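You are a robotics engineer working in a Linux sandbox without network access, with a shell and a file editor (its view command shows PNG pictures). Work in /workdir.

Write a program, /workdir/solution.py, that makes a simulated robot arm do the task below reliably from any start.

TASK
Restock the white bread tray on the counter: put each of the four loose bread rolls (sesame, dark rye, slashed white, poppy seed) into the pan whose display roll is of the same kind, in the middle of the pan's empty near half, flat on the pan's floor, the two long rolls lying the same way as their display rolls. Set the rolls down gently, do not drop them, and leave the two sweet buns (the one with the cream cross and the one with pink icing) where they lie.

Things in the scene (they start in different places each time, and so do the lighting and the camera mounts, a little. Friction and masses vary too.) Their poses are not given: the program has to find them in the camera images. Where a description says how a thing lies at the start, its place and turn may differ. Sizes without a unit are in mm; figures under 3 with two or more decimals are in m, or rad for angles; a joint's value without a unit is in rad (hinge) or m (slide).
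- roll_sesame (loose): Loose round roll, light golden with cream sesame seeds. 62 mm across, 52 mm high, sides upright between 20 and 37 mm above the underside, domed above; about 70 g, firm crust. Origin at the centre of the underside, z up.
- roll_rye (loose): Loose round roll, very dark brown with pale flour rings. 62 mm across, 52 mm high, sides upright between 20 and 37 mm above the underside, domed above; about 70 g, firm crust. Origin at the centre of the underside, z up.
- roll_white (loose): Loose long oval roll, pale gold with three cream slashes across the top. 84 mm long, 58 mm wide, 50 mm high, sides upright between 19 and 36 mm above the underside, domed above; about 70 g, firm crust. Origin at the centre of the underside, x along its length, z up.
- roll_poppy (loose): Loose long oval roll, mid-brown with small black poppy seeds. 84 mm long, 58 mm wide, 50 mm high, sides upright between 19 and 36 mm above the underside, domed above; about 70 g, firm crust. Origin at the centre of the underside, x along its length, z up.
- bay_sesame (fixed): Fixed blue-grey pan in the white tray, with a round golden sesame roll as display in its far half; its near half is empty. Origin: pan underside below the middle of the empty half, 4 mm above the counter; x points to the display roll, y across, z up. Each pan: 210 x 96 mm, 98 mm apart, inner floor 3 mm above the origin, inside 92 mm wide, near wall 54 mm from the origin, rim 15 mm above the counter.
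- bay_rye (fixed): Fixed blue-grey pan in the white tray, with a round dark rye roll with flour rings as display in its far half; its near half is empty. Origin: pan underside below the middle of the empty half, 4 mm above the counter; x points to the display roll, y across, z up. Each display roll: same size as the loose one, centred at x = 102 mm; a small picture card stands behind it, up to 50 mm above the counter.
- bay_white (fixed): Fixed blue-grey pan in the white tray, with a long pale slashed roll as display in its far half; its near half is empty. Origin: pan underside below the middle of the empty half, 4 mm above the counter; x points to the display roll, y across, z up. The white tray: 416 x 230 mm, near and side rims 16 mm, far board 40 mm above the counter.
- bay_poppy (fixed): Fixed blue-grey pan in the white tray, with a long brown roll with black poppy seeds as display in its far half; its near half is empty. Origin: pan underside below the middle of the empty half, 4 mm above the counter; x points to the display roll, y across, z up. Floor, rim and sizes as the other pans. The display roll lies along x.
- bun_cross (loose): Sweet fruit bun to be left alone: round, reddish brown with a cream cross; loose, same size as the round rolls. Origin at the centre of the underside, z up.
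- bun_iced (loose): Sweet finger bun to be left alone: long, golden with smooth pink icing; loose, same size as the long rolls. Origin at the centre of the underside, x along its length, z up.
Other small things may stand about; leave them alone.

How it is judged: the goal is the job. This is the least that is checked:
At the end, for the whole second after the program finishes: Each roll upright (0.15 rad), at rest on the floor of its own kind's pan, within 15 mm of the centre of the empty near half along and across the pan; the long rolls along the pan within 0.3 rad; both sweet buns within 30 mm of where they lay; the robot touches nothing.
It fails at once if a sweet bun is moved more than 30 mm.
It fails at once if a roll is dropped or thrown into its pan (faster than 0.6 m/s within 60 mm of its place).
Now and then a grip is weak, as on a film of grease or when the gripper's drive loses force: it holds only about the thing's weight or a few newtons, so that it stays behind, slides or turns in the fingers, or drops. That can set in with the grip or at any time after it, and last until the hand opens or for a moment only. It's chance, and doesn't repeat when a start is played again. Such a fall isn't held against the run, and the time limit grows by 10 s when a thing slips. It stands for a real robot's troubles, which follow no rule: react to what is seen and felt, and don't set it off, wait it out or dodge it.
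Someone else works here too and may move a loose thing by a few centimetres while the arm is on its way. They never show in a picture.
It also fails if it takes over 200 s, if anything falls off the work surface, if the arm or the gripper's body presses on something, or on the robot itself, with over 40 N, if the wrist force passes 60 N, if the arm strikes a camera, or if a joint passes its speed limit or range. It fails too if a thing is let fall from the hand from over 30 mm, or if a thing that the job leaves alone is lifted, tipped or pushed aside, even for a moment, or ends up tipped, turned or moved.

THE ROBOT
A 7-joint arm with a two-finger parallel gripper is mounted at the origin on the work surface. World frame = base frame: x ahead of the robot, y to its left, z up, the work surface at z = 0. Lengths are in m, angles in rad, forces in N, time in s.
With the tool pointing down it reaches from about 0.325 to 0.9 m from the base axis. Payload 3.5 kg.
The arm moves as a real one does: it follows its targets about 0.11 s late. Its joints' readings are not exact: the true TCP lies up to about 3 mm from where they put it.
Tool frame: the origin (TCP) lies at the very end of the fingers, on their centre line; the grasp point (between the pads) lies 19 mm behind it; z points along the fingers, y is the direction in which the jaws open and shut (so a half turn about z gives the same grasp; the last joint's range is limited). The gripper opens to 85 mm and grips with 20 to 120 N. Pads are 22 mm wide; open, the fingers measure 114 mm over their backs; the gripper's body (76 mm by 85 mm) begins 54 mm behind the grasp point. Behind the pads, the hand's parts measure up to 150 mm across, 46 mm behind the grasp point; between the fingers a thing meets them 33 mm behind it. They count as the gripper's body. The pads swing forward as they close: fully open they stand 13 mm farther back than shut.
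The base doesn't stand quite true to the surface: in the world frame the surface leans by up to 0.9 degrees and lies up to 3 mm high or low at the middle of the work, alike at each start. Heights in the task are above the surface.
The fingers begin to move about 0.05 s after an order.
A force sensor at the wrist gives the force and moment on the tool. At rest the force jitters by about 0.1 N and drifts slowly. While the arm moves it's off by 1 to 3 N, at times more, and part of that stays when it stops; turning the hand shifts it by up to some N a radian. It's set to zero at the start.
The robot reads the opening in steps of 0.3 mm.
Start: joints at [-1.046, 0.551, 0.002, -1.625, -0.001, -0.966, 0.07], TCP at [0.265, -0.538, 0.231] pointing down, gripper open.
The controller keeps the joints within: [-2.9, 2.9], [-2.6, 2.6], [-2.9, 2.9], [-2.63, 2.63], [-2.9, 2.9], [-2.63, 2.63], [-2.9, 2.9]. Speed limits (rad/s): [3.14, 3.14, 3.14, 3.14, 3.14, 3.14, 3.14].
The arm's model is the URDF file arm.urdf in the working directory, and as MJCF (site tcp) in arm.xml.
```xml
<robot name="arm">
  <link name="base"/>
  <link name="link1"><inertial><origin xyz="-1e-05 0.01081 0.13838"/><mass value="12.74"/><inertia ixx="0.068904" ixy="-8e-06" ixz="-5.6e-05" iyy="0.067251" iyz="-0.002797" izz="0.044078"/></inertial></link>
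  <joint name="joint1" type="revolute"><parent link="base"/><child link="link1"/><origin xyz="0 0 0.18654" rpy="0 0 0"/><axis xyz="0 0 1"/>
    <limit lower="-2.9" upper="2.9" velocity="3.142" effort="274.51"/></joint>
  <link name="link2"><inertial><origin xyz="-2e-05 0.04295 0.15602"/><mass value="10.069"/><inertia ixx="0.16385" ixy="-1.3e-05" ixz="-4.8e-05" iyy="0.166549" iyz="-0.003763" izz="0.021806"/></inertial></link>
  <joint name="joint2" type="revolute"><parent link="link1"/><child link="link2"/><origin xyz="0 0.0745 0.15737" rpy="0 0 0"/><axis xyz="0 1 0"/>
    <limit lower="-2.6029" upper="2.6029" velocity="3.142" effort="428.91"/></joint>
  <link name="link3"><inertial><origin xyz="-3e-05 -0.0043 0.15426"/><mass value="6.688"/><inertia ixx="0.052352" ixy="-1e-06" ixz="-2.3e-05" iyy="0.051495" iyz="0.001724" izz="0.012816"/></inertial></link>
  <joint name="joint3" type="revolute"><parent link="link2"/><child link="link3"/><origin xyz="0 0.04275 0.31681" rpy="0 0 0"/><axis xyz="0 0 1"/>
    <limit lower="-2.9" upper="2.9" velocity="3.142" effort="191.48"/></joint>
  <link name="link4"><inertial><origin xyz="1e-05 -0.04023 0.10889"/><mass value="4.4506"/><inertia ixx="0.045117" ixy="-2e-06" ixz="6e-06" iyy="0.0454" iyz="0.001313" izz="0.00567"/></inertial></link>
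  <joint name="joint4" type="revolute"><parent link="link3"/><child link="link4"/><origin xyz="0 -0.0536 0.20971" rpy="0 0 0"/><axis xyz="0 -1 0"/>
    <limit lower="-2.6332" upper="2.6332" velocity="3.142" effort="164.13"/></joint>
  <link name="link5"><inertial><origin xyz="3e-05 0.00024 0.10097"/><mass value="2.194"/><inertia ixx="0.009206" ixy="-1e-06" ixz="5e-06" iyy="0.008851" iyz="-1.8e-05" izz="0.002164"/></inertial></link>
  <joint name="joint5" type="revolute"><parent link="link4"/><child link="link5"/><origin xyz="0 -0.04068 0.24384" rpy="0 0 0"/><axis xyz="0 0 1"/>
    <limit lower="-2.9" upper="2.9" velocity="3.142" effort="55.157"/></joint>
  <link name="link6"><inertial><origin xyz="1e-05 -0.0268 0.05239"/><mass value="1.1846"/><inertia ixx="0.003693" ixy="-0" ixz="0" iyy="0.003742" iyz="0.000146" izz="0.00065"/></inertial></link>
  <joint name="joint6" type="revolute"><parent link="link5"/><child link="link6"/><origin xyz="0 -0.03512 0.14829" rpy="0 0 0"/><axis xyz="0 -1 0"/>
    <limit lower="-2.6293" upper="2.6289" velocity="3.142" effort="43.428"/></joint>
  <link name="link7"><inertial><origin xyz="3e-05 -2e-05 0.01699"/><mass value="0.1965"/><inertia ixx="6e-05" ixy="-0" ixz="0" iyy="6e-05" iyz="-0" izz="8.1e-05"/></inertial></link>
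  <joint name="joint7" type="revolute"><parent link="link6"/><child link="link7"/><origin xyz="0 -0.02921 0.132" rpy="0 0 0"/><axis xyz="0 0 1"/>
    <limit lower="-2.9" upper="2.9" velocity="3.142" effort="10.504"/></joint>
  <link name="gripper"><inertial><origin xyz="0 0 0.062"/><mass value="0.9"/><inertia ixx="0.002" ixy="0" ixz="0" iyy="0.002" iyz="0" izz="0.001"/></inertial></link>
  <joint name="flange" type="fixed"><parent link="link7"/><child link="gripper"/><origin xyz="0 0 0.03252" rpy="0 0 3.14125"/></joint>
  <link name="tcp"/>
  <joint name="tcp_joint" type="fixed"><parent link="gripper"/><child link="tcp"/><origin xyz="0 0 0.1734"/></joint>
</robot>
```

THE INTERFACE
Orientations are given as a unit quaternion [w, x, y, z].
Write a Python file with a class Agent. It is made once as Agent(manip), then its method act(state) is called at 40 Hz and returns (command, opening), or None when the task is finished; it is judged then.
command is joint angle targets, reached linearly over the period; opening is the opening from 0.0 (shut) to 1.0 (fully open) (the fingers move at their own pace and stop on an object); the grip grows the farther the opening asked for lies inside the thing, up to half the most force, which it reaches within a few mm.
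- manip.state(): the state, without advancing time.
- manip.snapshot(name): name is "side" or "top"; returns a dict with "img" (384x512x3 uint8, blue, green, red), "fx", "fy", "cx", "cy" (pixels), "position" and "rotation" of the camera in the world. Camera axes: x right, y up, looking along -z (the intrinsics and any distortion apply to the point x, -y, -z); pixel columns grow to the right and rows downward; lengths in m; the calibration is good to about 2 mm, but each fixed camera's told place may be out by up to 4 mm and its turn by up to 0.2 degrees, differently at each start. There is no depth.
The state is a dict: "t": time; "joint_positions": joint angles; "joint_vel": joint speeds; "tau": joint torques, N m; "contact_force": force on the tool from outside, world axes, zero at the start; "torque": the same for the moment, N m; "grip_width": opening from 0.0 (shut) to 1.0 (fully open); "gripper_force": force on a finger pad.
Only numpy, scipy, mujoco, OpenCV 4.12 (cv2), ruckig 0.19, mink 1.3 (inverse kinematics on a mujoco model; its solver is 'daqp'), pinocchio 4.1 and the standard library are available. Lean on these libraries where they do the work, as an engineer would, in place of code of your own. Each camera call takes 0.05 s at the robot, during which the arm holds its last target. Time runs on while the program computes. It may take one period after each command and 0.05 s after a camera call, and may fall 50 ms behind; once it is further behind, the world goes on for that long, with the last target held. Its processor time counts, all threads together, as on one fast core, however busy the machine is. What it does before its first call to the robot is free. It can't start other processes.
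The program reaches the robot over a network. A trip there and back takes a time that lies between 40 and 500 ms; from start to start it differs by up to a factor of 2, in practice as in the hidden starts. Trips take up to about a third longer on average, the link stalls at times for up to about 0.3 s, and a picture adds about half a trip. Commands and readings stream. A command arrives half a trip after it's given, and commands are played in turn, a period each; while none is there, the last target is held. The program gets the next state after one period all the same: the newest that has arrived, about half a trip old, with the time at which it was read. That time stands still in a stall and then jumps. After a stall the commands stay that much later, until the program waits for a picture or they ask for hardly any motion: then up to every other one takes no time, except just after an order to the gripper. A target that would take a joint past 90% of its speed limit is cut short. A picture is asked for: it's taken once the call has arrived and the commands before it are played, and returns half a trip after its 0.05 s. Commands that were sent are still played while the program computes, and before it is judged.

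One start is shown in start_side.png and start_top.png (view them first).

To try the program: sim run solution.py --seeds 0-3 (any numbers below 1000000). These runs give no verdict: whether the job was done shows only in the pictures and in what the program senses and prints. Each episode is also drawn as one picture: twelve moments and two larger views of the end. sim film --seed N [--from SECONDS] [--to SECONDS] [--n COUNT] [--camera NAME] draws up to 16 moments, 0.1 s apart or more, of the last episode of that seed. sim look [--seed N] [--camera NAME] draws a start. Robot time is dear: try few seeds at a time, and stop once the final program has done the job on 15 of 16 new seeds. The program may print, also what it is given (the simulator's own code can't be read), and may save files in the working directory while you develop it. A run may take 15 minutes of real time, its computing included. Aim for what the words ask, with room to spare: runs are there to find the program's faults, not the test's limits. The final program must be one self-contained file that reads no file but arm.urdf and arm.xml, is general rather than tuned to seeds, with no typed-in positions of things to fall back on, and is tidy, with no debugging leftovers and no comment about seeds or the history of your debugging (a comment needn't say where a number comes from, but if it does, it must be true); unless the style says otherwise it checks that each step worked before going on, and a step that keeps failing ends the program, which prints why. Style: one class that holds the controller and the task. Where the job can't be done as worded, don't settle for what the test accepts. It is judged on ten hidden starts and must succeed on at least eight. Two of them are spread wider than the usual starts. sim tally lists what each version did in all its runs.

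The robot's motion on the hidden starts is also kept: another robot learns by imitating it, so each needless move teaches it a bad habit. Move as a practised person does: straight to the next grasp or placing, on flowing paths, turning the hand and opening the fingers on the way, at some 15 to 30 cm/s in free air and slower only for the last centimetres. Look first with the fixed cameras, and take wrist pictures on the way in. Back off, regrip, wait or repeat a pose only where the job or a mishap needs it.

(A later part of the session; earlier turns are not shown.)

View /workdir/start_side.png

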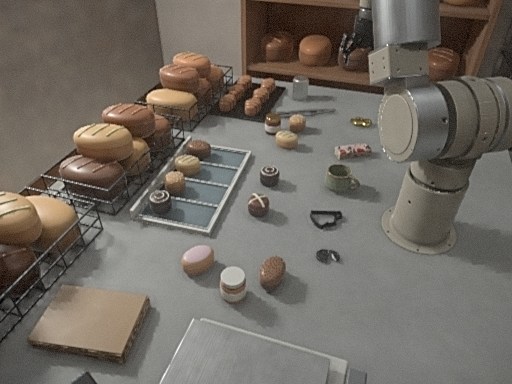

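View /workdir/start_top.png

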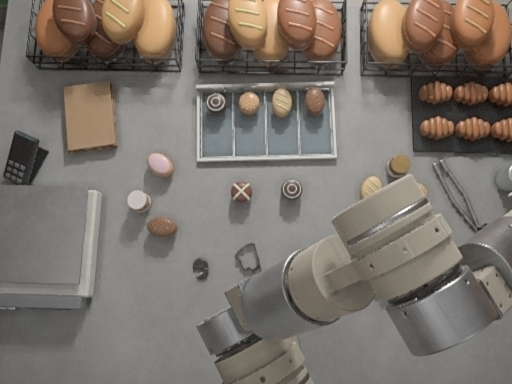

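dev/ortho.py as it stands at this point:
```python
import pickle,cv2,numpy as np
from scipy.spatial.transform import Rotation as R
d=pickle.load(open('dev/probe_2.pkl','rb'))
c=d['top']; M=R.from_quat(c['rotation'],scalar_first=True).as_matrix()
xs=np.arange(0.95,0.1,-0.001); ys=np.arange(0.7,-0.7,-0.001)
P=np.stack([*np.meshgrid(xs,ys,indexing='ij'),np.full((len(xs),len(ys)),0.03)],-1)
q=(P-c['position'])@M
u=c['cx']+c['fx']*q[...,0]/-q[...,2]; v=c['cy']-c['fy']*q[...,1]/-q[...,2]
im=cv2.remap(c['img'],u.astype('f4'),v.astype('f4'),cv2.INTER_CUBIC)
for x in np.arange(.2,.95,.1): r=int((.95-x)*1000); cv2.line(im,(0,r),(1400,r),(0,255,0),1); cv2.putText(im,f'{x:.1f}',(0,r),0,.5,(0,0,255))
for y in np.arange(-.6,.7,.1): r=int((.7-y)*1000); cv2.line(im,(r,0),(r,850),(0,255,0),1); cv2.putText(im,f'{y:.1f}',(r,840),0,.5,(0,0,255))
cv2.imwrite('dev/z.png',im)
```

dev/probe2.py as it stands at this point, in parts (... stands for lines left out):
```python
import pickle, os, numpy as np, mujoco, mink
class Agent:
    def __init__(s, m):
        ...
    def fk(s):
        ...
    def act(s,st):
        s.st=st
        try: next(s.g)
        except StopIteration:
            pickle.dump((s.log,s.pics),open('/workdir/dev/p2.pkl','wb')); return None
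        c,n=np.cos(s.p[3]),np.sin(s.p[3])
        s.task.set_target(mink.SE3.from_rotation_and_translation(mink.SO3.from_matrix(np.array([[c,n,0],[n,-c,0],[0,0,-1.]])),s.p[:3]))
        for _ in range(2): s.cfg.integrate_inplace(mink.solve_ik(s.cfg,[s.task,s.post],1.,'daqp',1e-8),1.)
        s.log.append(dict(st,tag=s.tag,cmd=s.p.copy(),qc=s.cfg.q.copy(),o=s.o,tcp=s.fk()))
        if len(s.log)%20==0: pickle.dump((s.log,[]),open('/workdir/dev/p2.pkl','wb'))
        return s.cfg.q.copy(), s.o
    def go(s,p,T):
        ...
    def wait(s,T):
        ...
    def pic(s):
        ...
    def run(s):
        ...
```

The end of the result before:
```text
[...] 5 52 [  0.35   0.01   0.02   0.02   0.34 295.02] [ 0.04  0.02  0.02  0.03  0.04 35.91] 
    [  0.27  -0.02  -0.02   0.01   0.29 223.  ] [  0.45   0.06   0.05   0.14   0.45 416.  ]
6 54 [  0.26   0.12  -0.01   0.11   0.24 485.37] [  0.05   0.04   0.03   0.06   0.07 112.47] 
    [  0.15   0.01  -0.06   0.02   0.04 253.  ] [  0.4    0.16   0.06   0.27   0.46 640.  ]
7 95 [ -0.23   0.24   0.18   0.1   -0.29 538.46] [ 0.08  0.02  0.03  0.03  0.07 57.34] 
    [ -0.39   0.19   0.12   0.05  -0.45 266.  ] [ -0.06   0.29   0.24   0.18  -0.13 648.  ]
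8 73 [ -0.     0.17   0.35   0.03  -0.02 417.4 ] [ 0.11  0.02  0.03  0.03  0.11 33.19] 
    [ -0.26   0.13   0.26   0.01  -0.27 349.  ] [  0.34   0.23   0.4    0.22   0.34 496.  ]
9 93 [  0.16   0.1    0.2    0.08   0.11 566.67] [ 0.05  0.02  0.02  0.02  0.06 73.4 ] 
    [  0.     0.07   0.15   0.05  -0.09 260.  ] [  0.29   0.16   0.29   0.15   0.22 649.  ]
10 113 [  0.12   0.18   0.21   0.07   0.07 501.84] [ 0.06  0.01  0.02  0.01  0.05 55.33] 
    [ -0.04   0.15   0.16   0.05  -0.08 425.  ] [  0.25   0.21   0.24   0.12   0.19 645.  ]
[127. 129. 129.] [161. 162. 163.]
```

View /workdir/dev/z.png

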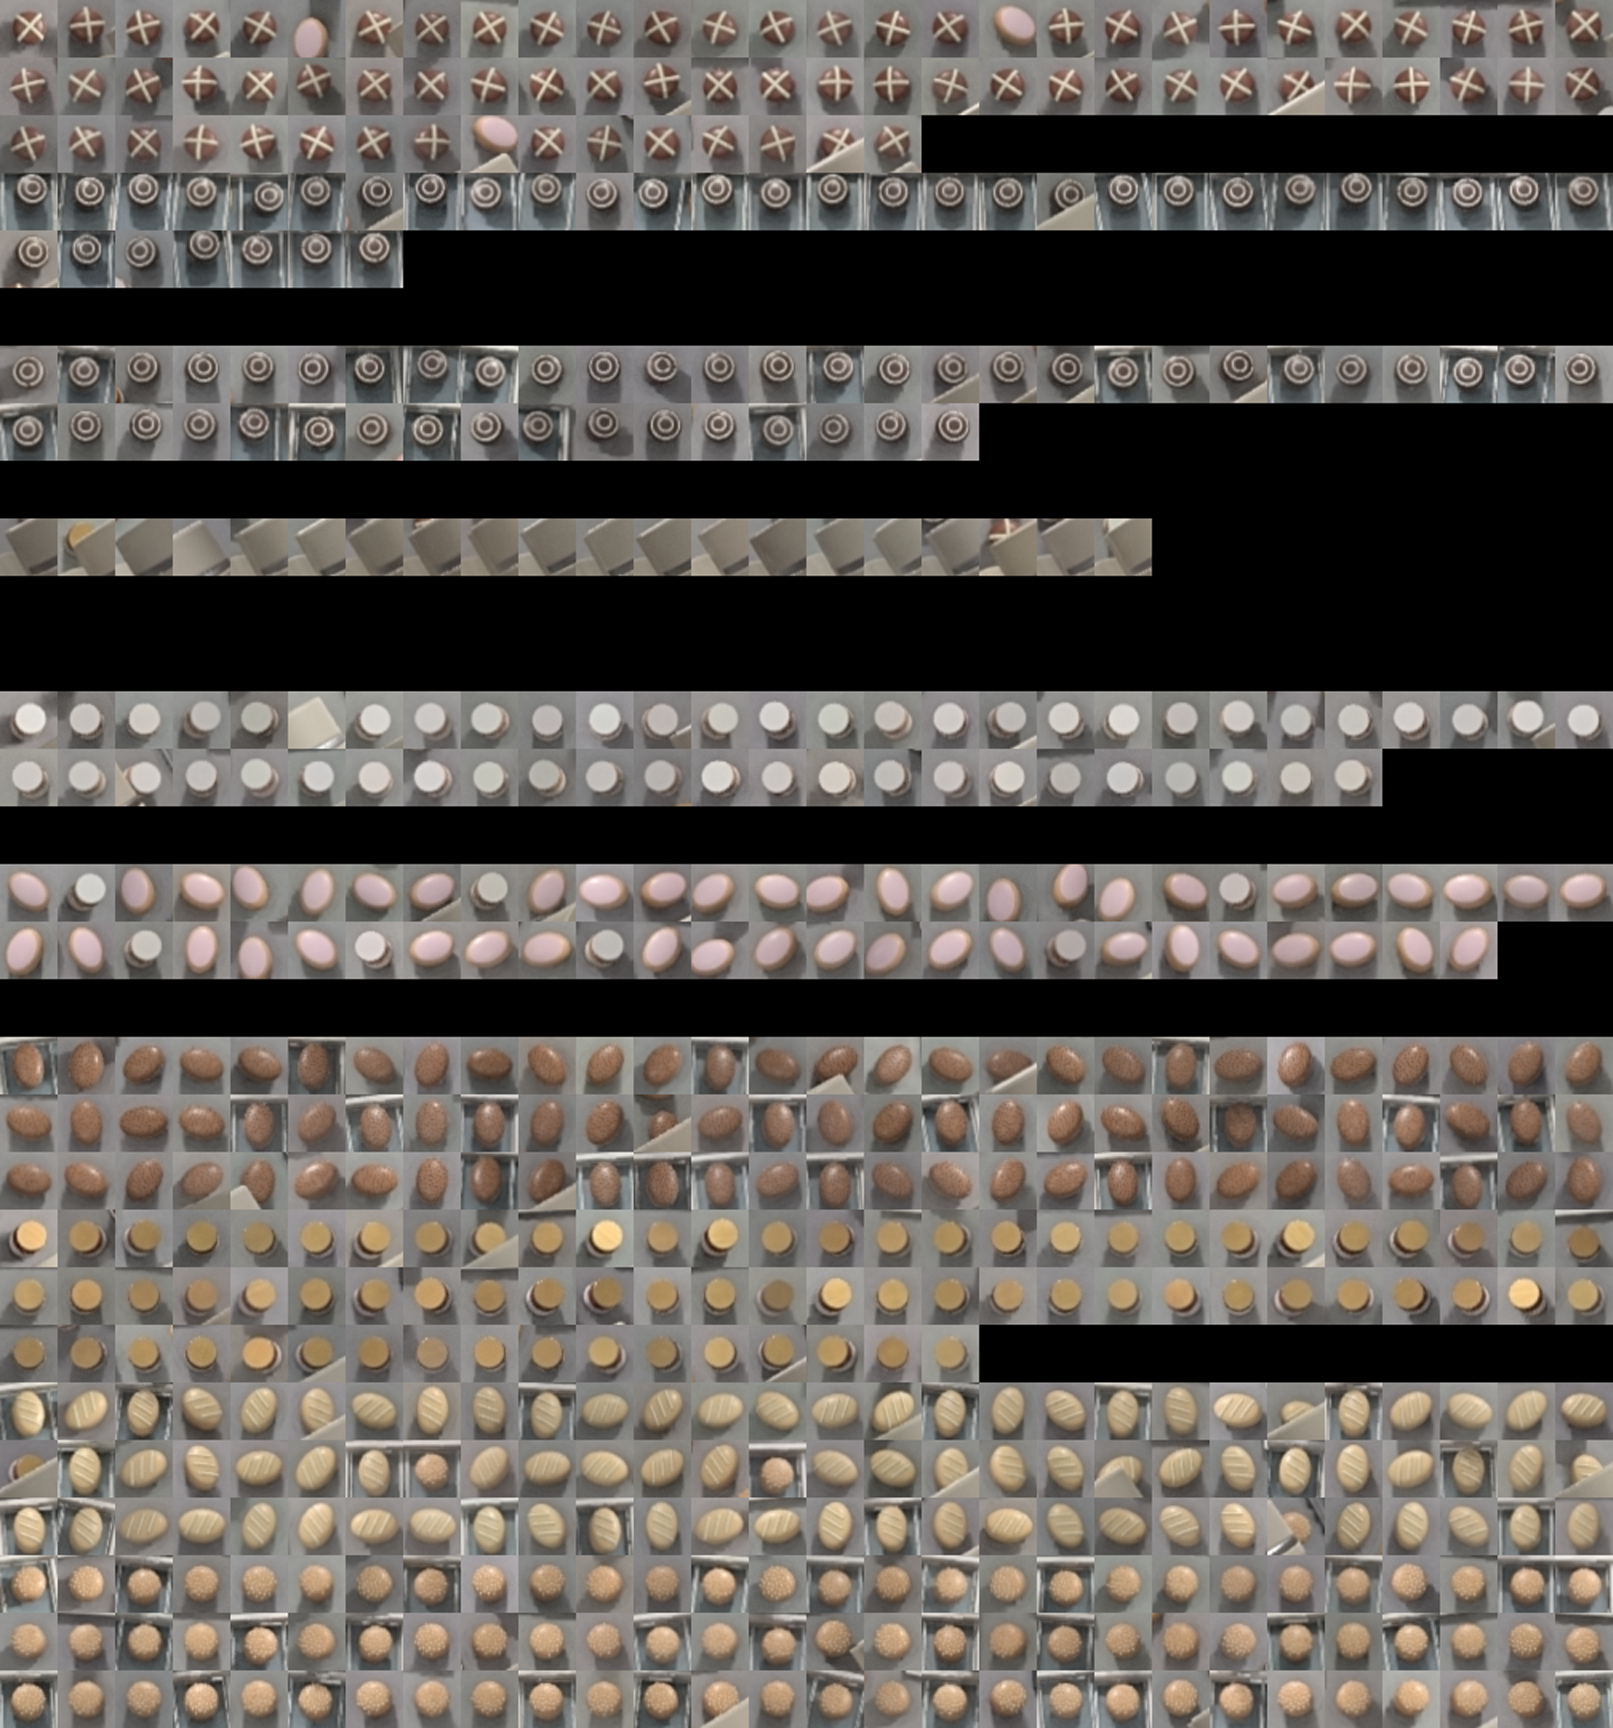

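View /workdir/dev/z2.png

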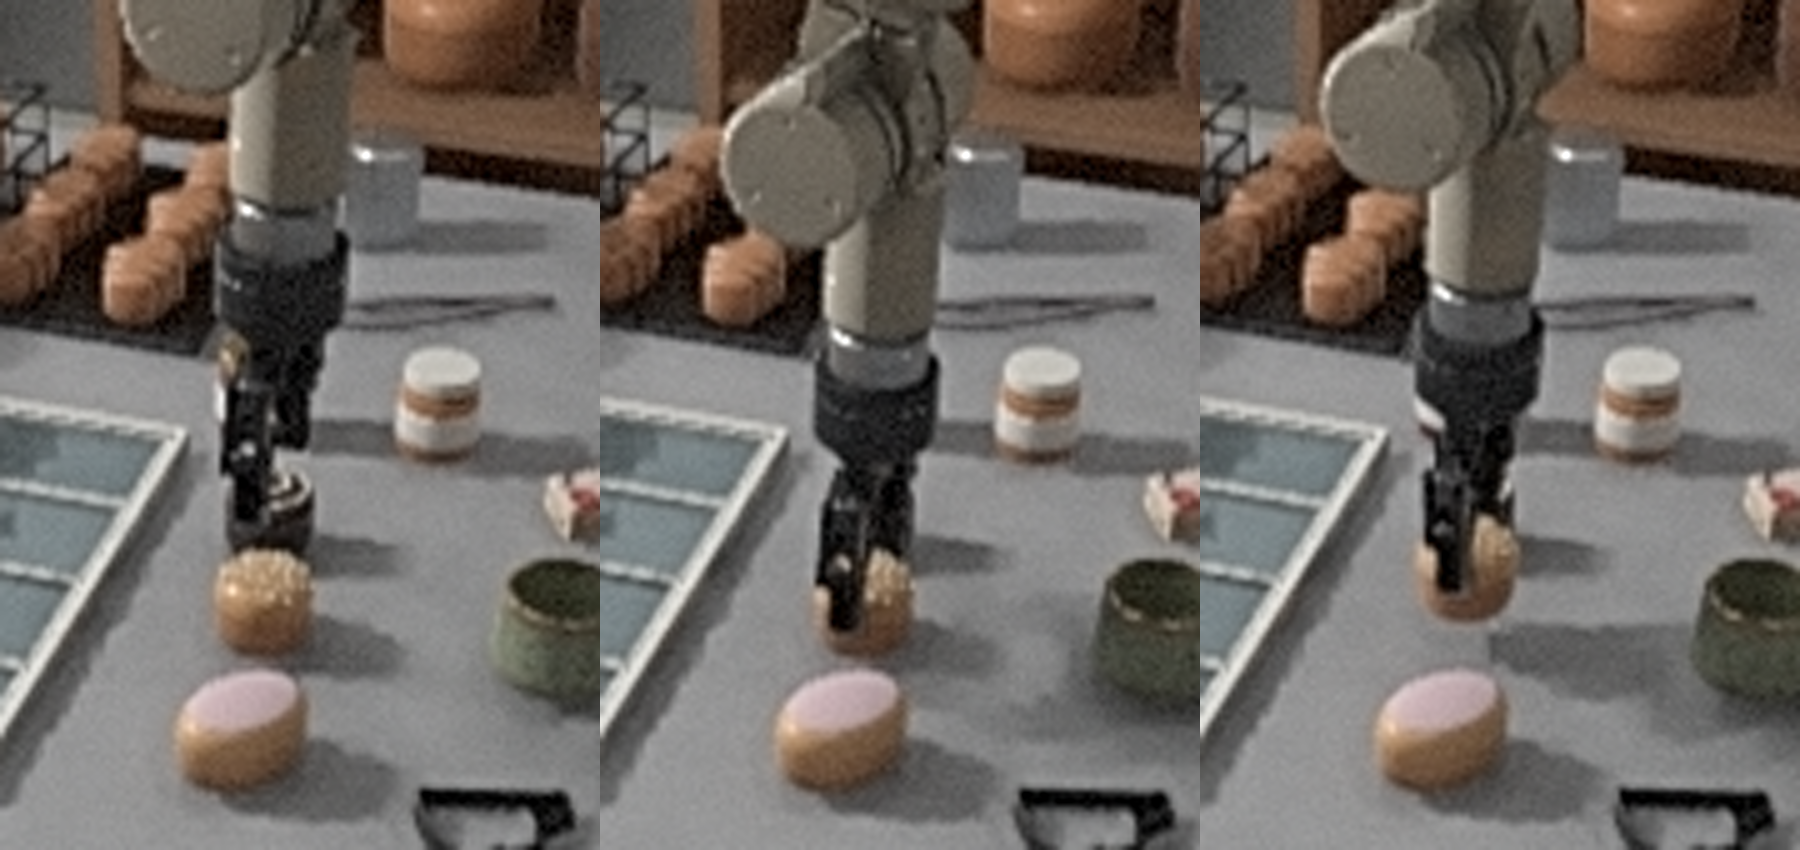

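```bash
cd /workdir; cat > dev/vision.py <<'E'
"""Restock a bread tray: put four loose rolls into the pans that display their kind.

The top camera finds the tray and the things on the counter. The side camera, which can see
under the hand, checks each roll just before it is gripped and after it has been set down.
Poses on the counter are (x, y, yaw); hand poses are (x, y, height above the counter, yaw).
"""
from collections import namedtuple

import cv2
import mink
import mujoco
import numpy as np
import ruckig
from scipy import ndimage, optimize, spatial
from scipy.spatial.transform import Rotation

cv2.setNumThreads(1)

# ---- The cell -------------------------------------------------------------------------------
PERIOD = 0.025
COUNTER = (0.0053, -0.0080, 0.0071)  # its height is c0 + c1 x + c2 y, measured by touch
FULL_OPENING = 0.085
FINGER_THICKNESS = 0.015

# ---- The things -----------------------------------------------------------------------------
# look: brightness, redness, yellowness and texture of the top, as logarithms against the counter.
Kind = namedtuple("Kind", "length width height profile look")
DOMED = ((0.0, 0.75), (0.15, 0.9), (0.38, 1.0), (0.71, 1.0), (0.87, 0.8), (0.96, 0.5), (1.0, 0.15))
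STRAIGHT = ((0.0, 1.0), (1.0, 1.0))  # a profile lists (share of height, share of girth)
KINDS = {
    "sesame": Kind(0.062, 0.062, 0.052, DOMED, (0.12, 0.18, 0.21, 0.07)),
    "rye": Kind(0.062, 0.062, 0.052, DOMED, (-0.30, 0.08, 0.05, 0.36)),
    "white": Kind(0.084, 0.058, 0.050, DOMED, (0.16, 0.10, 0.20, 0.08)),
    "poppy": Kind(0.084, 0.058, 0.050, DOMED, (-0.23, 0.24, 0.18, 0.10)),
    "cross bun": Kind(0.062, 0.062, 0.052, DOMED, (-0.12, 0.16, 0.11, 0.34)),
    "iced bun": Kind(0.084, 0.058, 0.050, DOMED, (0.27, 0.13, -0.02, 0.05)),
    "gold jar": Kind(0.058, 0.058, 0.070, STRAIGHT, (0.00, 0.17, 0.35, 0.03)),
    "white jar": Kind(0.058, 0.058, 0.070, STRAIGHT, (0.35, 0.01, 0.02, 0.02)),
}
ROLLS = ("sesame", "rye", "white", "poppy")
LOOK_SPREAD = np.array([0.14, 0.025, 0.035, 0.05])
FLOUR_RINGS = ((0.0105, 0.052), (0.024, 0.047))  # radius and height on the rye roll

# The tray's frame lies midway between the pans' origins, with x towards the display rolls.
TRAY_X, TRAY_HALF_WIDTH, RIM_HEIGHT = (-0.064, 0.166), 0.208, 0.016
PAN_Y = 0.098 * np.array([-1.5, -0.5, 0.5, 1.5])
PAN_FLOOR, DISPLAY_X = 0.007, 0.102

# Capsules that cover the arm: body, the two ends in its frame, radius.
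ARM_CAPSULES = (
    ("link1", (0, 0, -0.18), (0, 0, 0.16), 0.09),
    ("link2", (0, -0.14, 0), (0, 0.10, 0), 0.10),
    ("link2", (0, 0.045, 0), (0, 0.045, 0.32), 0.08),
    ("link3", (0, 0, 0), (0, 0, 0.21), 0.075),
    ("link4", (0, 0.07, 0), (0, -0.05, 0), 0.085),
    ("link4", (0, -0.04, 0), (0, -0.04, 0.39), 0.06),
    ("link6", (0, 0.06, 0), (0, -0.04, 0), 0.058),
    ("link6", (0, -0.03, 0), (0, -0.03, 0.23), 0.046),
    ("gripper", (0, -0.055, 0.10), (0, 0.055, 0.10), 0.023),
    ("gripper", (0, -0.05, 0.10), (0, -0.05, 0.155), 0.015),
    ("gripper", (0, 0.05, 0.10), (0, 0.05, 0.155), 0.015),
)

# A picture: camera pose and intrinsics, colour channels as in Kind.look, pixels the arm hides.
View = namedtuple("View", "position rotation focal centre colour hidden")


# ---- Geometry -------------------------------------------------------------------------------
def wrap(angle):
    """The same line direction within a quarter turn of zero."""
    return (angle + np.pi / 2) % np.pi - np.pi / 2


def to_world(pose, xy):
    c, s = np.cos(pose[2]), np.sin(pose[2])
    return np.asarray(xy) @ np.array([[c, s], [-s, c]]) + pose[:2]


def to_local(pose, xy):
    c, s = np.cos(pose[2]), np.sin(pose[2])
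    return (np.asarray(xy) - pose[:2]) @ np.array([[c, -s], [s, c]])


def above(xy, height):
    """World points at a height above the counter."""
    xy = np.asarray(xy)
    return np.concatenate([xy, (COUNTER[0] + xy @ COUNTER[1:] + height)[..., None]], -1)


def grid(xs, ys):
    return np.stack(np.meshgrid(xs, ys, indexing="ij"), -1)


def ellipse(pose, length, width):
    turn = np.linspace(0, 2 * np.pi, 32, endpoint=False)
    return to_world(pose, np.c_[length * np.cos(turn), width * np.sin(turn)] / 2)


def in_tray(tray, xy, margin=0.0):
    x, y = np.moveaxis(to_local(tray, xy), -1, 0)
    return (x > TRAY_X[0] - margin) & (x < TRAY_X[1] + margin) & (abs(y) < TRAY_HALF_WIDTH + margin)


def project(view, points):
    local = (points - view.position) @ view.rotation
    return view.centre + view.focal * local[..., :2] * (-1, 1) / local[..., 2:]


def unproject(view, pixels, height):
    """Where the pixels' rays reach a height above the counter."""
    flat = (np.asarray(pixels) - view.centre) / view.focal * (1, -1)
    rays = np.concatenate([flat, -np.ones_like(flat[..., :1])], -1) @ view.rotation.T
    normal = np.array([-COUNTER[1], -COUNTER[2], 1.0])
    reach = (COUNTER[0] + height - view.position @ normal) / (rays @ normal)
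    return view.position[:2] + rays[..., :2] * reach[..., None]


def sample(image, pixels):
    return ndimage.map_coordinates(image, np.moveaxis(pixels, -1, 0)[::-1], order=1, mode="nearest")


# ---- Vision ---------------------------------------------------------------------------------
def make_view(shot, capsules):
    rotation = Rotation.from_quat(shot["rotation"], scalar_first=True).as_matrix()
    view = View(np.array(shot["position"]), rotation, np.array([shot["fx"], shot["fy"]]),
                np.array([shot["cx"], shot["cy"]]), None, np.zeros(shot["img"].shape[:2], np.uint8))
    for ends, radius in capsules:
        depth = -((ends - view.position) @ rotation)[:, 2]
        rim = [ellipse(np.r_[pixel, 0], size, size)
               for pixel, size in zip(project(view, ends), 2 * radius * shot["fx"] / depth)]
        cv2.fillConvexPoly(view.hidden, cv2.convexHull(np.int32(np.round(np.vstack(rim)))), 1)
    blue, green, red = cv2.split(cv2.log(shot["img"].astype(np.float32) + 8))
    channels = ((blue + green + red) / 3, red - green, green - blue)
    spots = project(view, above(grid(np.linspace(0.25, 0.6, 25), np.linspace(-0.45, 0.45, 50)), 0))
    spots = spots[sample(view.hidden, spots) == 0]
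    return view._replace(colour=[c - np.median(sample(c, spots)) for c in channels])


def looks(view):
    """Kind.look around every pixel of the top view."""
    disc = cv2.getStructuringElement(cv2.MORPH_ELLIPSE, (13, 13)).astype(np.float32)
    mean = [cv2.filter2D(c, -1, disc / disc.sum()) for c in (*view.colour, view.colour[0] ** 2)]
    mean[3] = np.sqrt(np.maximum(mean[3] - mean[0] ** 2, 0))
    return np.dstack(mean)


def unlikeness(look, name):
    return np.linalg.norm((look - KINDS[name].look) / LOOK_SPREAD, axis=-1)


def outline(view, name, pose, floor):
    """The silhouette of a thing that stands at a height above the counter, in pixels."""
    kind = KINDS[name]
    rings = [above(ellipse(pose, kind.length * girth, kind.width * girth), floor + kind.height * share)
             for share, girth in kind.profile]
    return cv2.convexHull(np.float32(project(view, np.vstack(rings))))[:, 0]


def cover(view, things, grow):
    """Mask of the pixels taken by things, given as (name, pose, floor)."""
    mask = np.zeros_like(view.hidden)
    for thing in things:
        cv2.fillConvexPoly(mask, np.int32(np.round(outline(view, *thing))), 1)
    return cv2.dilate(mask, np.ones((3, 3)), iterations=grow)


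def evidence(view, name):
    """An image that is 0 on the counter and 1 on the body of a thing of this kind."""
    brightness, redness, yellowness = view.colour
    if name == "rye":
        return np.clip(-brightness, 0, 1)
    if name == "white jar":
        return np.clip(brightness / 0.3, 0, 1)
    return np.clip((redness + yellowness) / sum(KINDS[name].look[1:3]), 0, 1)


def template(view, name, pose, floor, corner, size):
    """The evidence a thing should give in a square window, and the pixels that count."""
    zoom = 4
    canvas = np.zeros((size * zoom, size * zoom), np.uint8)

    def on_canvas(pixels):
        return np.int32(np.round(((pixels - corner + 0.5) * zoom - 0.5) * 16))

    kind = KINDS[name]
    if kind.profile is STRAIGHT:
        shape = project(view, above(ellipse(pose, kind.length, kind.width), floor + kind.height))
    else:
        shape = outline(view, name, pose, floor)
    cv2.fillConvexPoly(canvas, on_canvas(shape), 255, shift=4)
    near = cv2.dilate(canvas[zoom // 2::zoom, zoom // 2::zoom], np.ones((3, 3)), iterations=3)
    if name == "rye":
        rings = [on_canvas(project(view, above(ellipse(pose, 2 * radius, 2 * radius), floor + height)))
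                 for radius, height in FLOUR_RINGS]
        cv2.polylines(canvas, rings, True, 0, 5, shift=4)
    image = cv2.resize(canvas, (size, size), interpolation=cv2.INTER_AREA)
    return cv2.GaussianBlur(np.float32(image) / 255, (3, 3), 0.6), np.float32(near > 0)


def correlate(image, valid, pattern, weight):
    """Normalised correlation over the valid pixels; nil where most of the pattern is hidden."""
    def total(a, b):
        return cv2.matchTemplate(a, b, cv2.TM_CCORR)

    count = total(valid, weight) + 1e-3
    mean_i, mean_p = total(image * valid, weight) / count, total(valid, pattern * weight) / count
    var_i = total(image ** 2 * valid, weight) / count - mean_i ** 2
    var_p = total(valid, pattern ** 2 * weight) / count - mean_p ** 2
    joint = total(image * valid, pattern * weight) / count - mean_i * mean_p
    score = joint / np.sqrt(np.maximum(var_i, 0.05) * np.maximum(var_p, 0.1))
    return score * np.minimum(count / (0.5 * weight.sum()), 1)


def summit(three):
    """Offset of the peak of the parabola through three values."""
    bend = three[0] - 2 * three[1] + three[2]
    return float(np.clip((three[0] - three[2]) / (2 * bend), -1, 1)) if bend < 0 else 0.0


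def fit_thing(view, name, guess, floor, radius, ignore):
    """The pose within a radius of the guess that best explains the picture, and its score."""
    kind = KINDS[name]
    image, valid = evidence(view, name), np.float32(ignore == 0)
    pose, middle = np.array(guess, float), floor + kind.height / 2
    is_long = kind.length > kind.width
    for radius, turns in ((radius, np.arange(-4, 4) * np.pi / 8), (0.01, np.arange(-2, 3) * 0.12)):
        point = above(pose[:2], middle)
        pixel, scale = project(view, point), view.focal[0] / np.linalg.norm(point - view.position)
        half, span = int(0.056 * scale) + 4, int(radius * scale) + 2
        centre = np.round(pixel)
        window = [cv2.getRectSubPix(a, (2 * (half + span) + 1,) * 2, tuple(centre)) for a in (image, valid)]
        turns = turns if is_long else np.zeros(1)
        scores = np.array([correlate(*window, *template(view, name, pose + (0, 0, turn), floor,
                                                        centre - half, 2 * half + 1)) for turn in turns])
        shifts = grid(np.arange(-span, span + 1), np.arange(-span, span + 1))[..., ::-1]
        allowed = np.linalg.norm(unproject(view, pixel + shifts, middle) - pose[:2], axis=-1) < radius
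        k, row, col = np.unravel_index(np.argmax(np.where(allowed, scores, -1)), scores.shape)
        fine = summit(scores[k, row, col - 1:col + 2]), summit(scores[k, row - 1:row + 2, col])
        pose[:2] = unproject(view, pixel + shifts[row, col] + fine, middle)
        pose[2] += turns[k]
        if 0 < k < len(turns) - 1:
            pose[2] += summit(scores[k - 1:k + 2].max(axis=(1, 2))) * (turns[1] - turns[0])
    return pose, float(scores[k, row, col])


def find_tray(view):
    """The tray's pose from the top view, by its blue pans and white rims, and a score."""
    step = 0.004
    xs, ys = np.arange(0.25, 1.0, step), np.arange(-0.65, 0.65, step)
    pixels = project(view, above(grid(xs, ys), RIM_HEIGHT))
    blueness = np.clip(-view.colour[1] / 0.08, 0, 1) * (view.colour[0] > -0.7)
    plan, best = sample(blueness, pixels), (-1.0, None)
    offsets = grid(np.arange(-45, 46) * step, np.arange(-65, 66) * step)
    for yaw in np.arange(-0.6, 0.61, 0.06):
        x, y = np.moveaxis(to_local(np.array([0, 0, yaw]), offsets), -1, 0)
        pans = (x > -0.052) & (x < 0.07) & (abs(y[..., None] - PAN_Y).min(-1) < 0.044)
        _, score, _, (col, row) = cv2.minMaxLoc(cv2.matchTemplate(plan, np.float32(pans), cv2.TM_CCOEFF_NORMED))
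        if score > best[0]:
            best = score, np.array([xs[row + 45], ys[col + 65], yaw])
    score, pose = best
    side, near = TRAY_HALF_WIDTH - 0.004, TRAY_X[0] + 0.004
    rims = np.vstack([grid(np.linspace(-0.05, 0.06, 25), [-side, -0.098, 0, 0.098, side]).reshape(-1, 2),
                      grid([near], np.linspace(-0.2, 0.2, 100)).reshape(-1, 2)])
    for blur in (2.0, 0.8):
        bright = cv2.GaussianBlur(view.colour[0], (0, 0), blur)
        pose = optimize.minimize(
            lambda p: -sample(bright, project(view, above(to_world(p, rims), RIM_HEIGHT))).mean(), pose,
            method="Nelder-Mead",
            options={"initial_simplex": pose + np.vstack([np.zeros(3), np.diag([0.003, 0.003, 0.02])]),
                     "xatol": 3e-4, "fatol": 1e-3}).x
    return pose, score


def find_pans(view, tray):
    """The pose of each roll's place in its pan, from the kinds of the display rolls."""
    tops = project(view, above(to_world(tray, grid([DISPLAY_X], PAN_Y)[0]), PAN_FLOOR + 0.045))
    cols, rows = np.int32(np.round(tops)).T
    seen = looks(view)[rows, cols]
    _, order = optimize.linear_sum_assignment([unlikeness(seen, name) ** 2 for name in ROLLS])
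    return {name: np.r_[to_world(tray, (0, PAN_Y[i])), tray[2]] for name, i in zip(ROLLS, order)}


def find_things(view, tray, names):
    """Poses of those of the named things that are in full view of the top camera."""
    step = 0.004
    places = grid(np.arange(0.1, 0.8, step), np.arange(-0.7, 0.7, step))
    cols, rows = np.moveaxis(np.int32(np.round(project(view, above(places, 0.047)))), -1, 0)
    rows, cols = rows.clip(0, view.hidden.shape[0] - 1), cols.clip(0, view.hidden.shape[1] - 1)
    look, reach = looks(view), np.linalg.norm(places, axis=-1)
    on_display = in_tray(tray, places) & (to_local(tray, places)[..., 0] > DISPLAY_X - 0.04)
    usable = (reach > 0.25) & (reach < 0.82) & ~on_display & (view.hidden[rows, cols] == 0)
    found = {}
    for name in names:
        cost, options = np.where(usable, unlikeness(look[rows, cols], name), np.inf), []
        for _ in range(5):
            cell = np.unravel_index(np.argmin(cost), cost.shape)
            if cost[cell] > 4:
                break
            cost[np.linalg.norm(places - places[cell], axis=-1) < 0.05] = np.inf
            floor = PAN_FLOOR * in_tray(tray, places[cell])
            pose, score = fit_thing(view, name, np.r_[places[cell], 0], floor, 0.025, view.hidden)
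            col, row = np.int32(np.round(project(view, above(pose[:2], floor + KINDS[name].height - 0.005))))
            misfit = {other: unlikeness(look[row, col], other) for other in KINDS}
            whole = sample(view.hidden, outline(view, name, pose, floor)).mean() < 0.15
            DBG.append((name, pose, score, misfit[name], min(misfit, key=misfit.get), whole))
            if whole and score > 0.6 and misfit[name] < 4 and min(misfit, key=misfit.get) == name:
                options.append((misfit[name] / 10 - score, tuple(pose)))
                if score > 0.8 and misfit[name] < 2.5:
                    break
        if options:
            found[name] = np.array(min(options)[1])
    return found
DBG=[]
E
cat > dev/tv.py <<'E'
import sys,pickle,time; sys.path.insert(0,'dev')
from vision import *
import vision
model=mujoco.MjModel.from_xml_path('arm.xml'); data=mujoco.MjData(model)
def caps(q):
    data.qpos[:]=q; mujoco.mj_kinematics(model,data)
    return [(data.body(b).xpos+np.array([a,c])@data.body(b).xmat.reshape(3,3).T,r) for b,a,c,r in ARM_CAPSULES]
Q0=[-1.046,.56,.003,-1.63,0,-.9655,.07]
def draw(img,v,things,z=3):
    o=cv2.resize(img,None,fx=z,fy=z,interpolation=cv2.INTER_CUBIC)
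    cs,_=cv2.findContours(cv2.resize(v.hidden,None,fx=z,fy=z,interpolation=0),1,1); cv2.drawContours(o,cs,-1,(255,0,0),1)
    for n,p,f in things:
        c=(outline(v,n,p,f)+.5)*z-.5; cv2.polylines(o,[np.int32(c*16)],True,(0,255,0),1,cv2.LINE_AA,4); cv2.putText(o,n,tuple(np.int32(c.max(0))),0,.4,(0,0,255))
    return o
if __name__=='__main__':
    d=pickle.load(open('dev/probe_2.pkl','rb'))
    t=time.time(); v=make_view(d['top'],caps(Q0)); print(time.time()-t)
    tray,sc=find_tray(v); print(tray,sc,time.time()-t); pans=find_pans(v,tray); f=find_things(v,tray,KINDS); print(time.time()-t)
    for x in DBG: print(x)
    th=[(n,p,0) for n,p in f.items()]+[(n,np.r_[to_world(p,(DISPLAY_X,0)),p[2]],PAN_FLOOR) for n,p in pans.items()]
    s=make_view(d['side'],caps(Q0))
    for i,(n,p,fl) in enumerate(th):
        if n in ROLLS:
            a,sa=fit_thing(v,n,p,fl,.02,v.hidden); b,sb=fit_thing(s,n,p,fl,.03,s.hidden|cover(s,th[:i]+th[i+1:],1))
            print(n,fl,((a-p)*1e3).round(1),round(sa,2),((b-p)*1e3).round(1),round(sb,2))
    log,pics=pickle.load(open('dev/p2.pkl','rb')); q=[l for l in log if l['tag']=='down'][0]['qc']
    ims=[draw(d['top']['img'],v,th,2),draw(d['side']['img'],s,th,2)]+[draw(pics[0][2][c]['img'],make_view(pics[0][2][c],caps(q)),[],2) for c in('top','side')]
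    cv2.imwrite('dev/z.png',np.vstack([np.hstack(ims[:2]),np.hstack(ims[2:])]))
E
python dev/tv.py
```

View /workdir/dev/z.png

```text
0.025989532470703125
[ 0.60457646 -0.09568731  0.02193096] 0.8971149325370789 0.19413423538208008
3.4097189903259277
('sesame', array([ 0.42493527, -0.09559013,  0.        ]), 0.9628448486328125, np.float64(0.8431527714600485), 'sesame', np.True_)
('rye', array([ 0.45241963, -0.19801333,  0.        ]), 0.6063621044158936, np.float64(0.9518263688063902), 'rye', np.True_)
('rye', array([0.33258824, 0.39516606, 0.        ]), 0.46807751059532166, np.float64(3.1704054790474094), 'cross bun', np.True_)
('rye', array([0.48472906, 0.39839914, 0.        ]), 0.43253093957901, np.float64(8.650347366309814), 'poppy', np.True_)
('rye', array([0.55891763, 0.47987191, 0.        ]), 0.4145103693008423, np.float64(3.900075347116016), 'cross bun', np.True_)
('rye', array([0.33474399, 0.39489559, 0.        ]), 0.4311983287334442, np.float64(3.9328673635983225), 'cross bun', np.True_)
('white', array([ 0.38124119,  0.29320407, -0.39548616]), 0.952042818069458, np.float64(0.8195896934148141), 'white', np.True_)
('poppy', array([ 0.51033902,  0.40054467, -0.73768487]), 0.9630496501922607, np.float64(1.871829805346334), 'poppy', np.True_)
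('cross bun', array([0.35900417, 0.39746799, 0.        ]), 0.9315043687820435, np.float64(1.0261518922660806), 'cross bun', np.True_)
('iced bun', array([0.40305138, 0.04024376, 0.35814923]), 0.7043664455413818, np.float64(0.7757107730056755), 'iced bun', np.True_)
('iced bun', array([0.39798847, 0.02043523, 0.2816101 ]), 0.687358558177948, np.float64(0.6647031554899648), 'iced bun', np.True_)
('iced bun', array([ 0.50997298,  0.39975623, -0.71025588]), 0.8143934607505798, np.float64(9.785340870424532), 'poppy', np.True_)
('iced bun', array([0.35956832, 0.39762474, 0.26539733]), 0.8649202585220337, np.float64(7.892042101370678), 'cross bun', np.True_)
('gold jar', array([ 0.50289545, -0.34463243,  0.        ]), 0.9641600847244263, np.float64(1.8283382231574319), 'gold jar', np.True_)
('white jar', array([0.16477403, 0.49169192, 0.        ]), 0.4731965959072113, np.float64(1.9920585797040875), 'white jar', np.True_)
('white jar', array([0.21974479, 0.48868711, 0.        ]), 0.4028092324733734, np.float64(1.9740095553361492), 'white jar', np.True_)
('white jar', array([0.36658089, 0.4894752 , 0.        ]), 0.3885444104671478, np.float64(1.9603617531221504), 'white jar', np.True_)
('white jar', array([0.68113767, 0.24775688, 0.        ]), 0.20575237274169922, np.float64(1.9657488989479), 'white jar', np.True_)
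('white jar', array([0.7346083 , 0.25179243, 0.        ]), 0.30922821164131165, np.float64(2.003533461635329), 'white jar', np.True_)
sesame 0 [ 0. -0.  0.] 0.96 [-0.3  2.9  0. ] 0.97
rye 0 [-0. -0.  0.] 0.61 [-0.1  0.7  0. ] 0.87
white 0 [-0.1  0.1  8.5] 0.95 [ -0.3   4.7 -53.8] 0.95
poppy 0 [-0.1 -0.  -5.7] 0.96 [ -1.    1.3 -72.2] 0.93
sesame 0.007 [ 6.  -2.3  0. ] 0.87 [3.9 2.  0. ] 0.83
rye 0.007 [-18.3  -0.7   0. ] 0.47 [-0.3  3.7  0. ] 0.75
white 0.007 [  2.   -0.9 -98.8] 0.86 [ 0.3  6.1 83. ] 0.81
poppy 0.007 [  3.6  -0.3 -48.9] 0.94 [  5.8  -3.4 -21.1] 0.92
```

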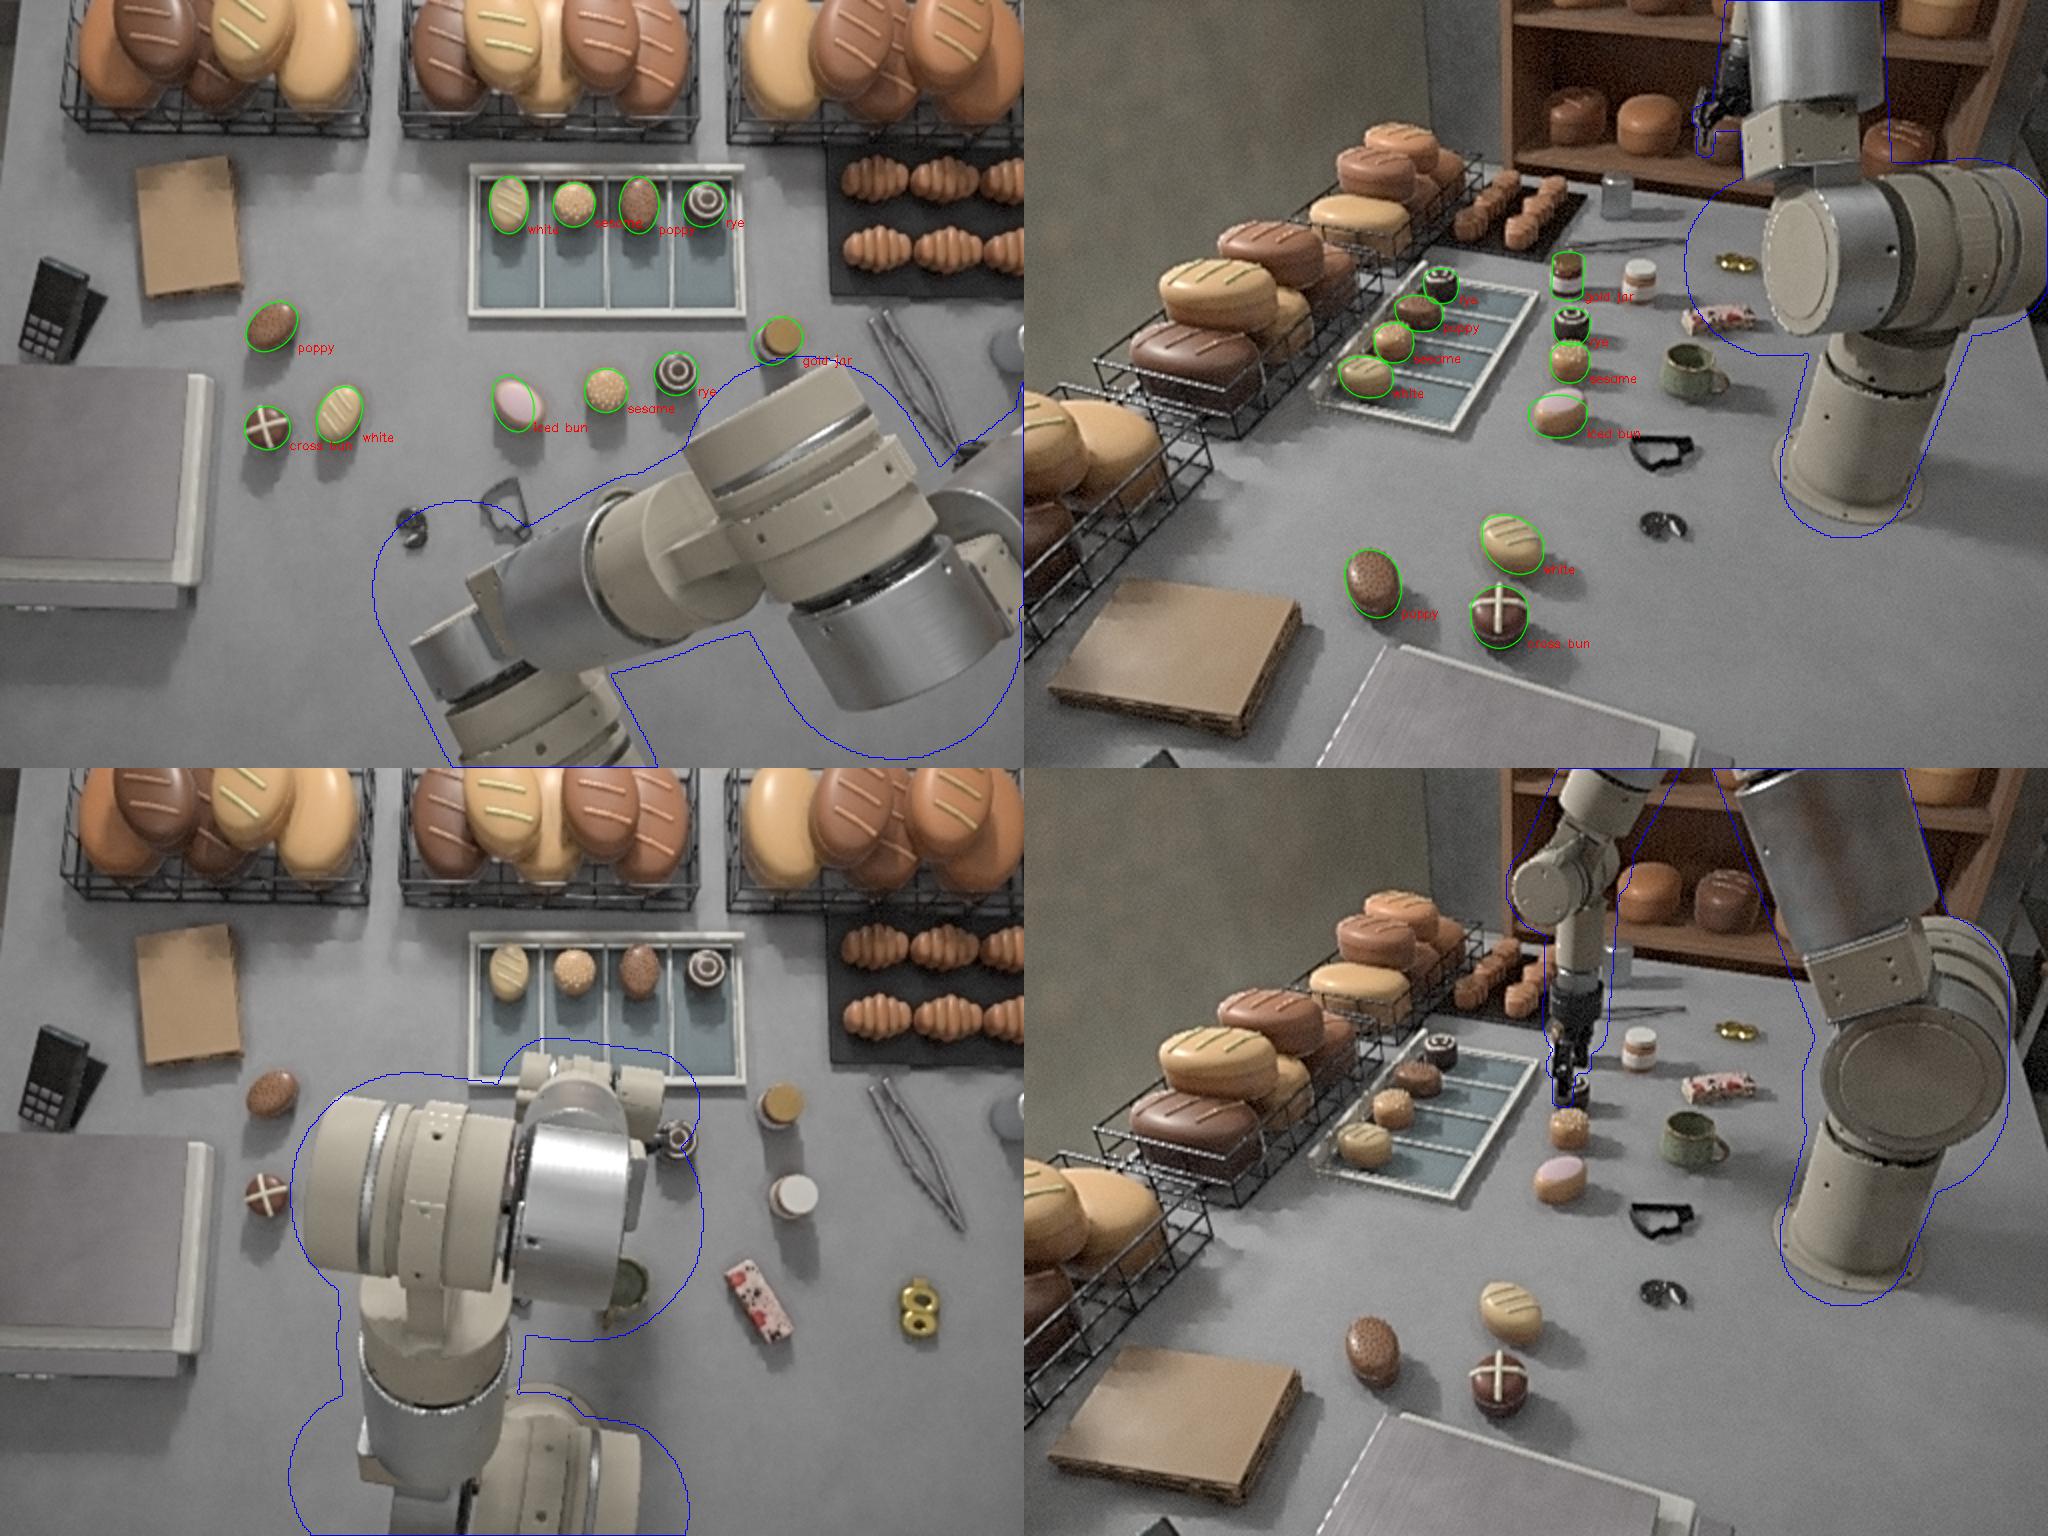

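```bash
cd /workdir; cat > dev/prof.py <<'E'
from tv import *
import cProfile,pstats
d=pickle.load(open('dev/probe_2.pkl','rb')); v=make_view(d['top'],caps(Q0)); tray,sc=find_tray(v)
cProfile.run('find_things(v,tray,KINDS)','/tmp/p'); pstats.Stats('/tmp/p').sort_stats('tottime').print_stats(10)
out=[]
for i in range(3):
    d=pickle.load(open(f'dev/probe_{i}.pkl','rb')); v=make_view(d['top'],caps(Q0)); s=make_view(d['side'],caps(Q0));tray,sc=find_tray(v); pans=find_pans(v,tray); f=find_things(v,tray,ROLLS)
    th=[(n,p,0) for n,p in f.items() if n in('rye','sesame')]+[('rye',np.r_[to_world(pans['rye'],(DISPLAY_X,0)),0],PAN_FLOOR)]
    row=[]
    for n,p,fl in th:
        for vv,c in((v,'top'),(s,'side')):
            px=np.round(project(vv,above(p[:2],.026)))
            a=cv2.getRectSubPix(d[c]['img'],(41,41),tuple(px)); e=cv2.getRectSubPix(evidence(vv,n),(41,41),tuple(px)); t=template(vv,n,p,fl,px-20,41)[0]
            row.append(np.vstack([a]+[np.uint8(np.dstack([x]*3).clip(0,1)*255) for x in(e,t)]))
    out.append(np.hstack(row+[row[0]*0]*(6-len(row))))
cv2.imwrite('dev/z.png',cv2.resize(np.hstack(out[:2]),None,fx=4,fy=4,interpolation=0))
E
python dev/prof.py
```

View /workdir/dev/z.png

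```text
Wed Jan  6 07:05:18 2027    /tmp/p

         49336 function calls in 3.217 seconds

   Ordered by: internal time
   List reduced from 145 to 10 due to restriction <10>

   ncalls  tottime  percall  cumtime  percall filename:lineno(function)
      624    2.441    0.004    2.441    0.004 {matchTemplate}
        4    0.238    0.060    0.238    0.060 {filter2D}
      357    0.064    0.000    0.064    0.000 {method 'reduce' of 'numpy.ufunc' objects}
      104    0.056    0.001    2.507    0.024 /workdir/dev/vision.py:200(correlate)
        1    0.055    0.055    3.217    3.217 /workdir/dev/vision.py:283(find_things)
      160    0.028    0.000    0.057    0.000 /workdir/dev/vision.py:147(unlikeness)
      779    0.021    0.000    0.117    0.000 /workdir/dev/vision.py:94(ellipse)
```

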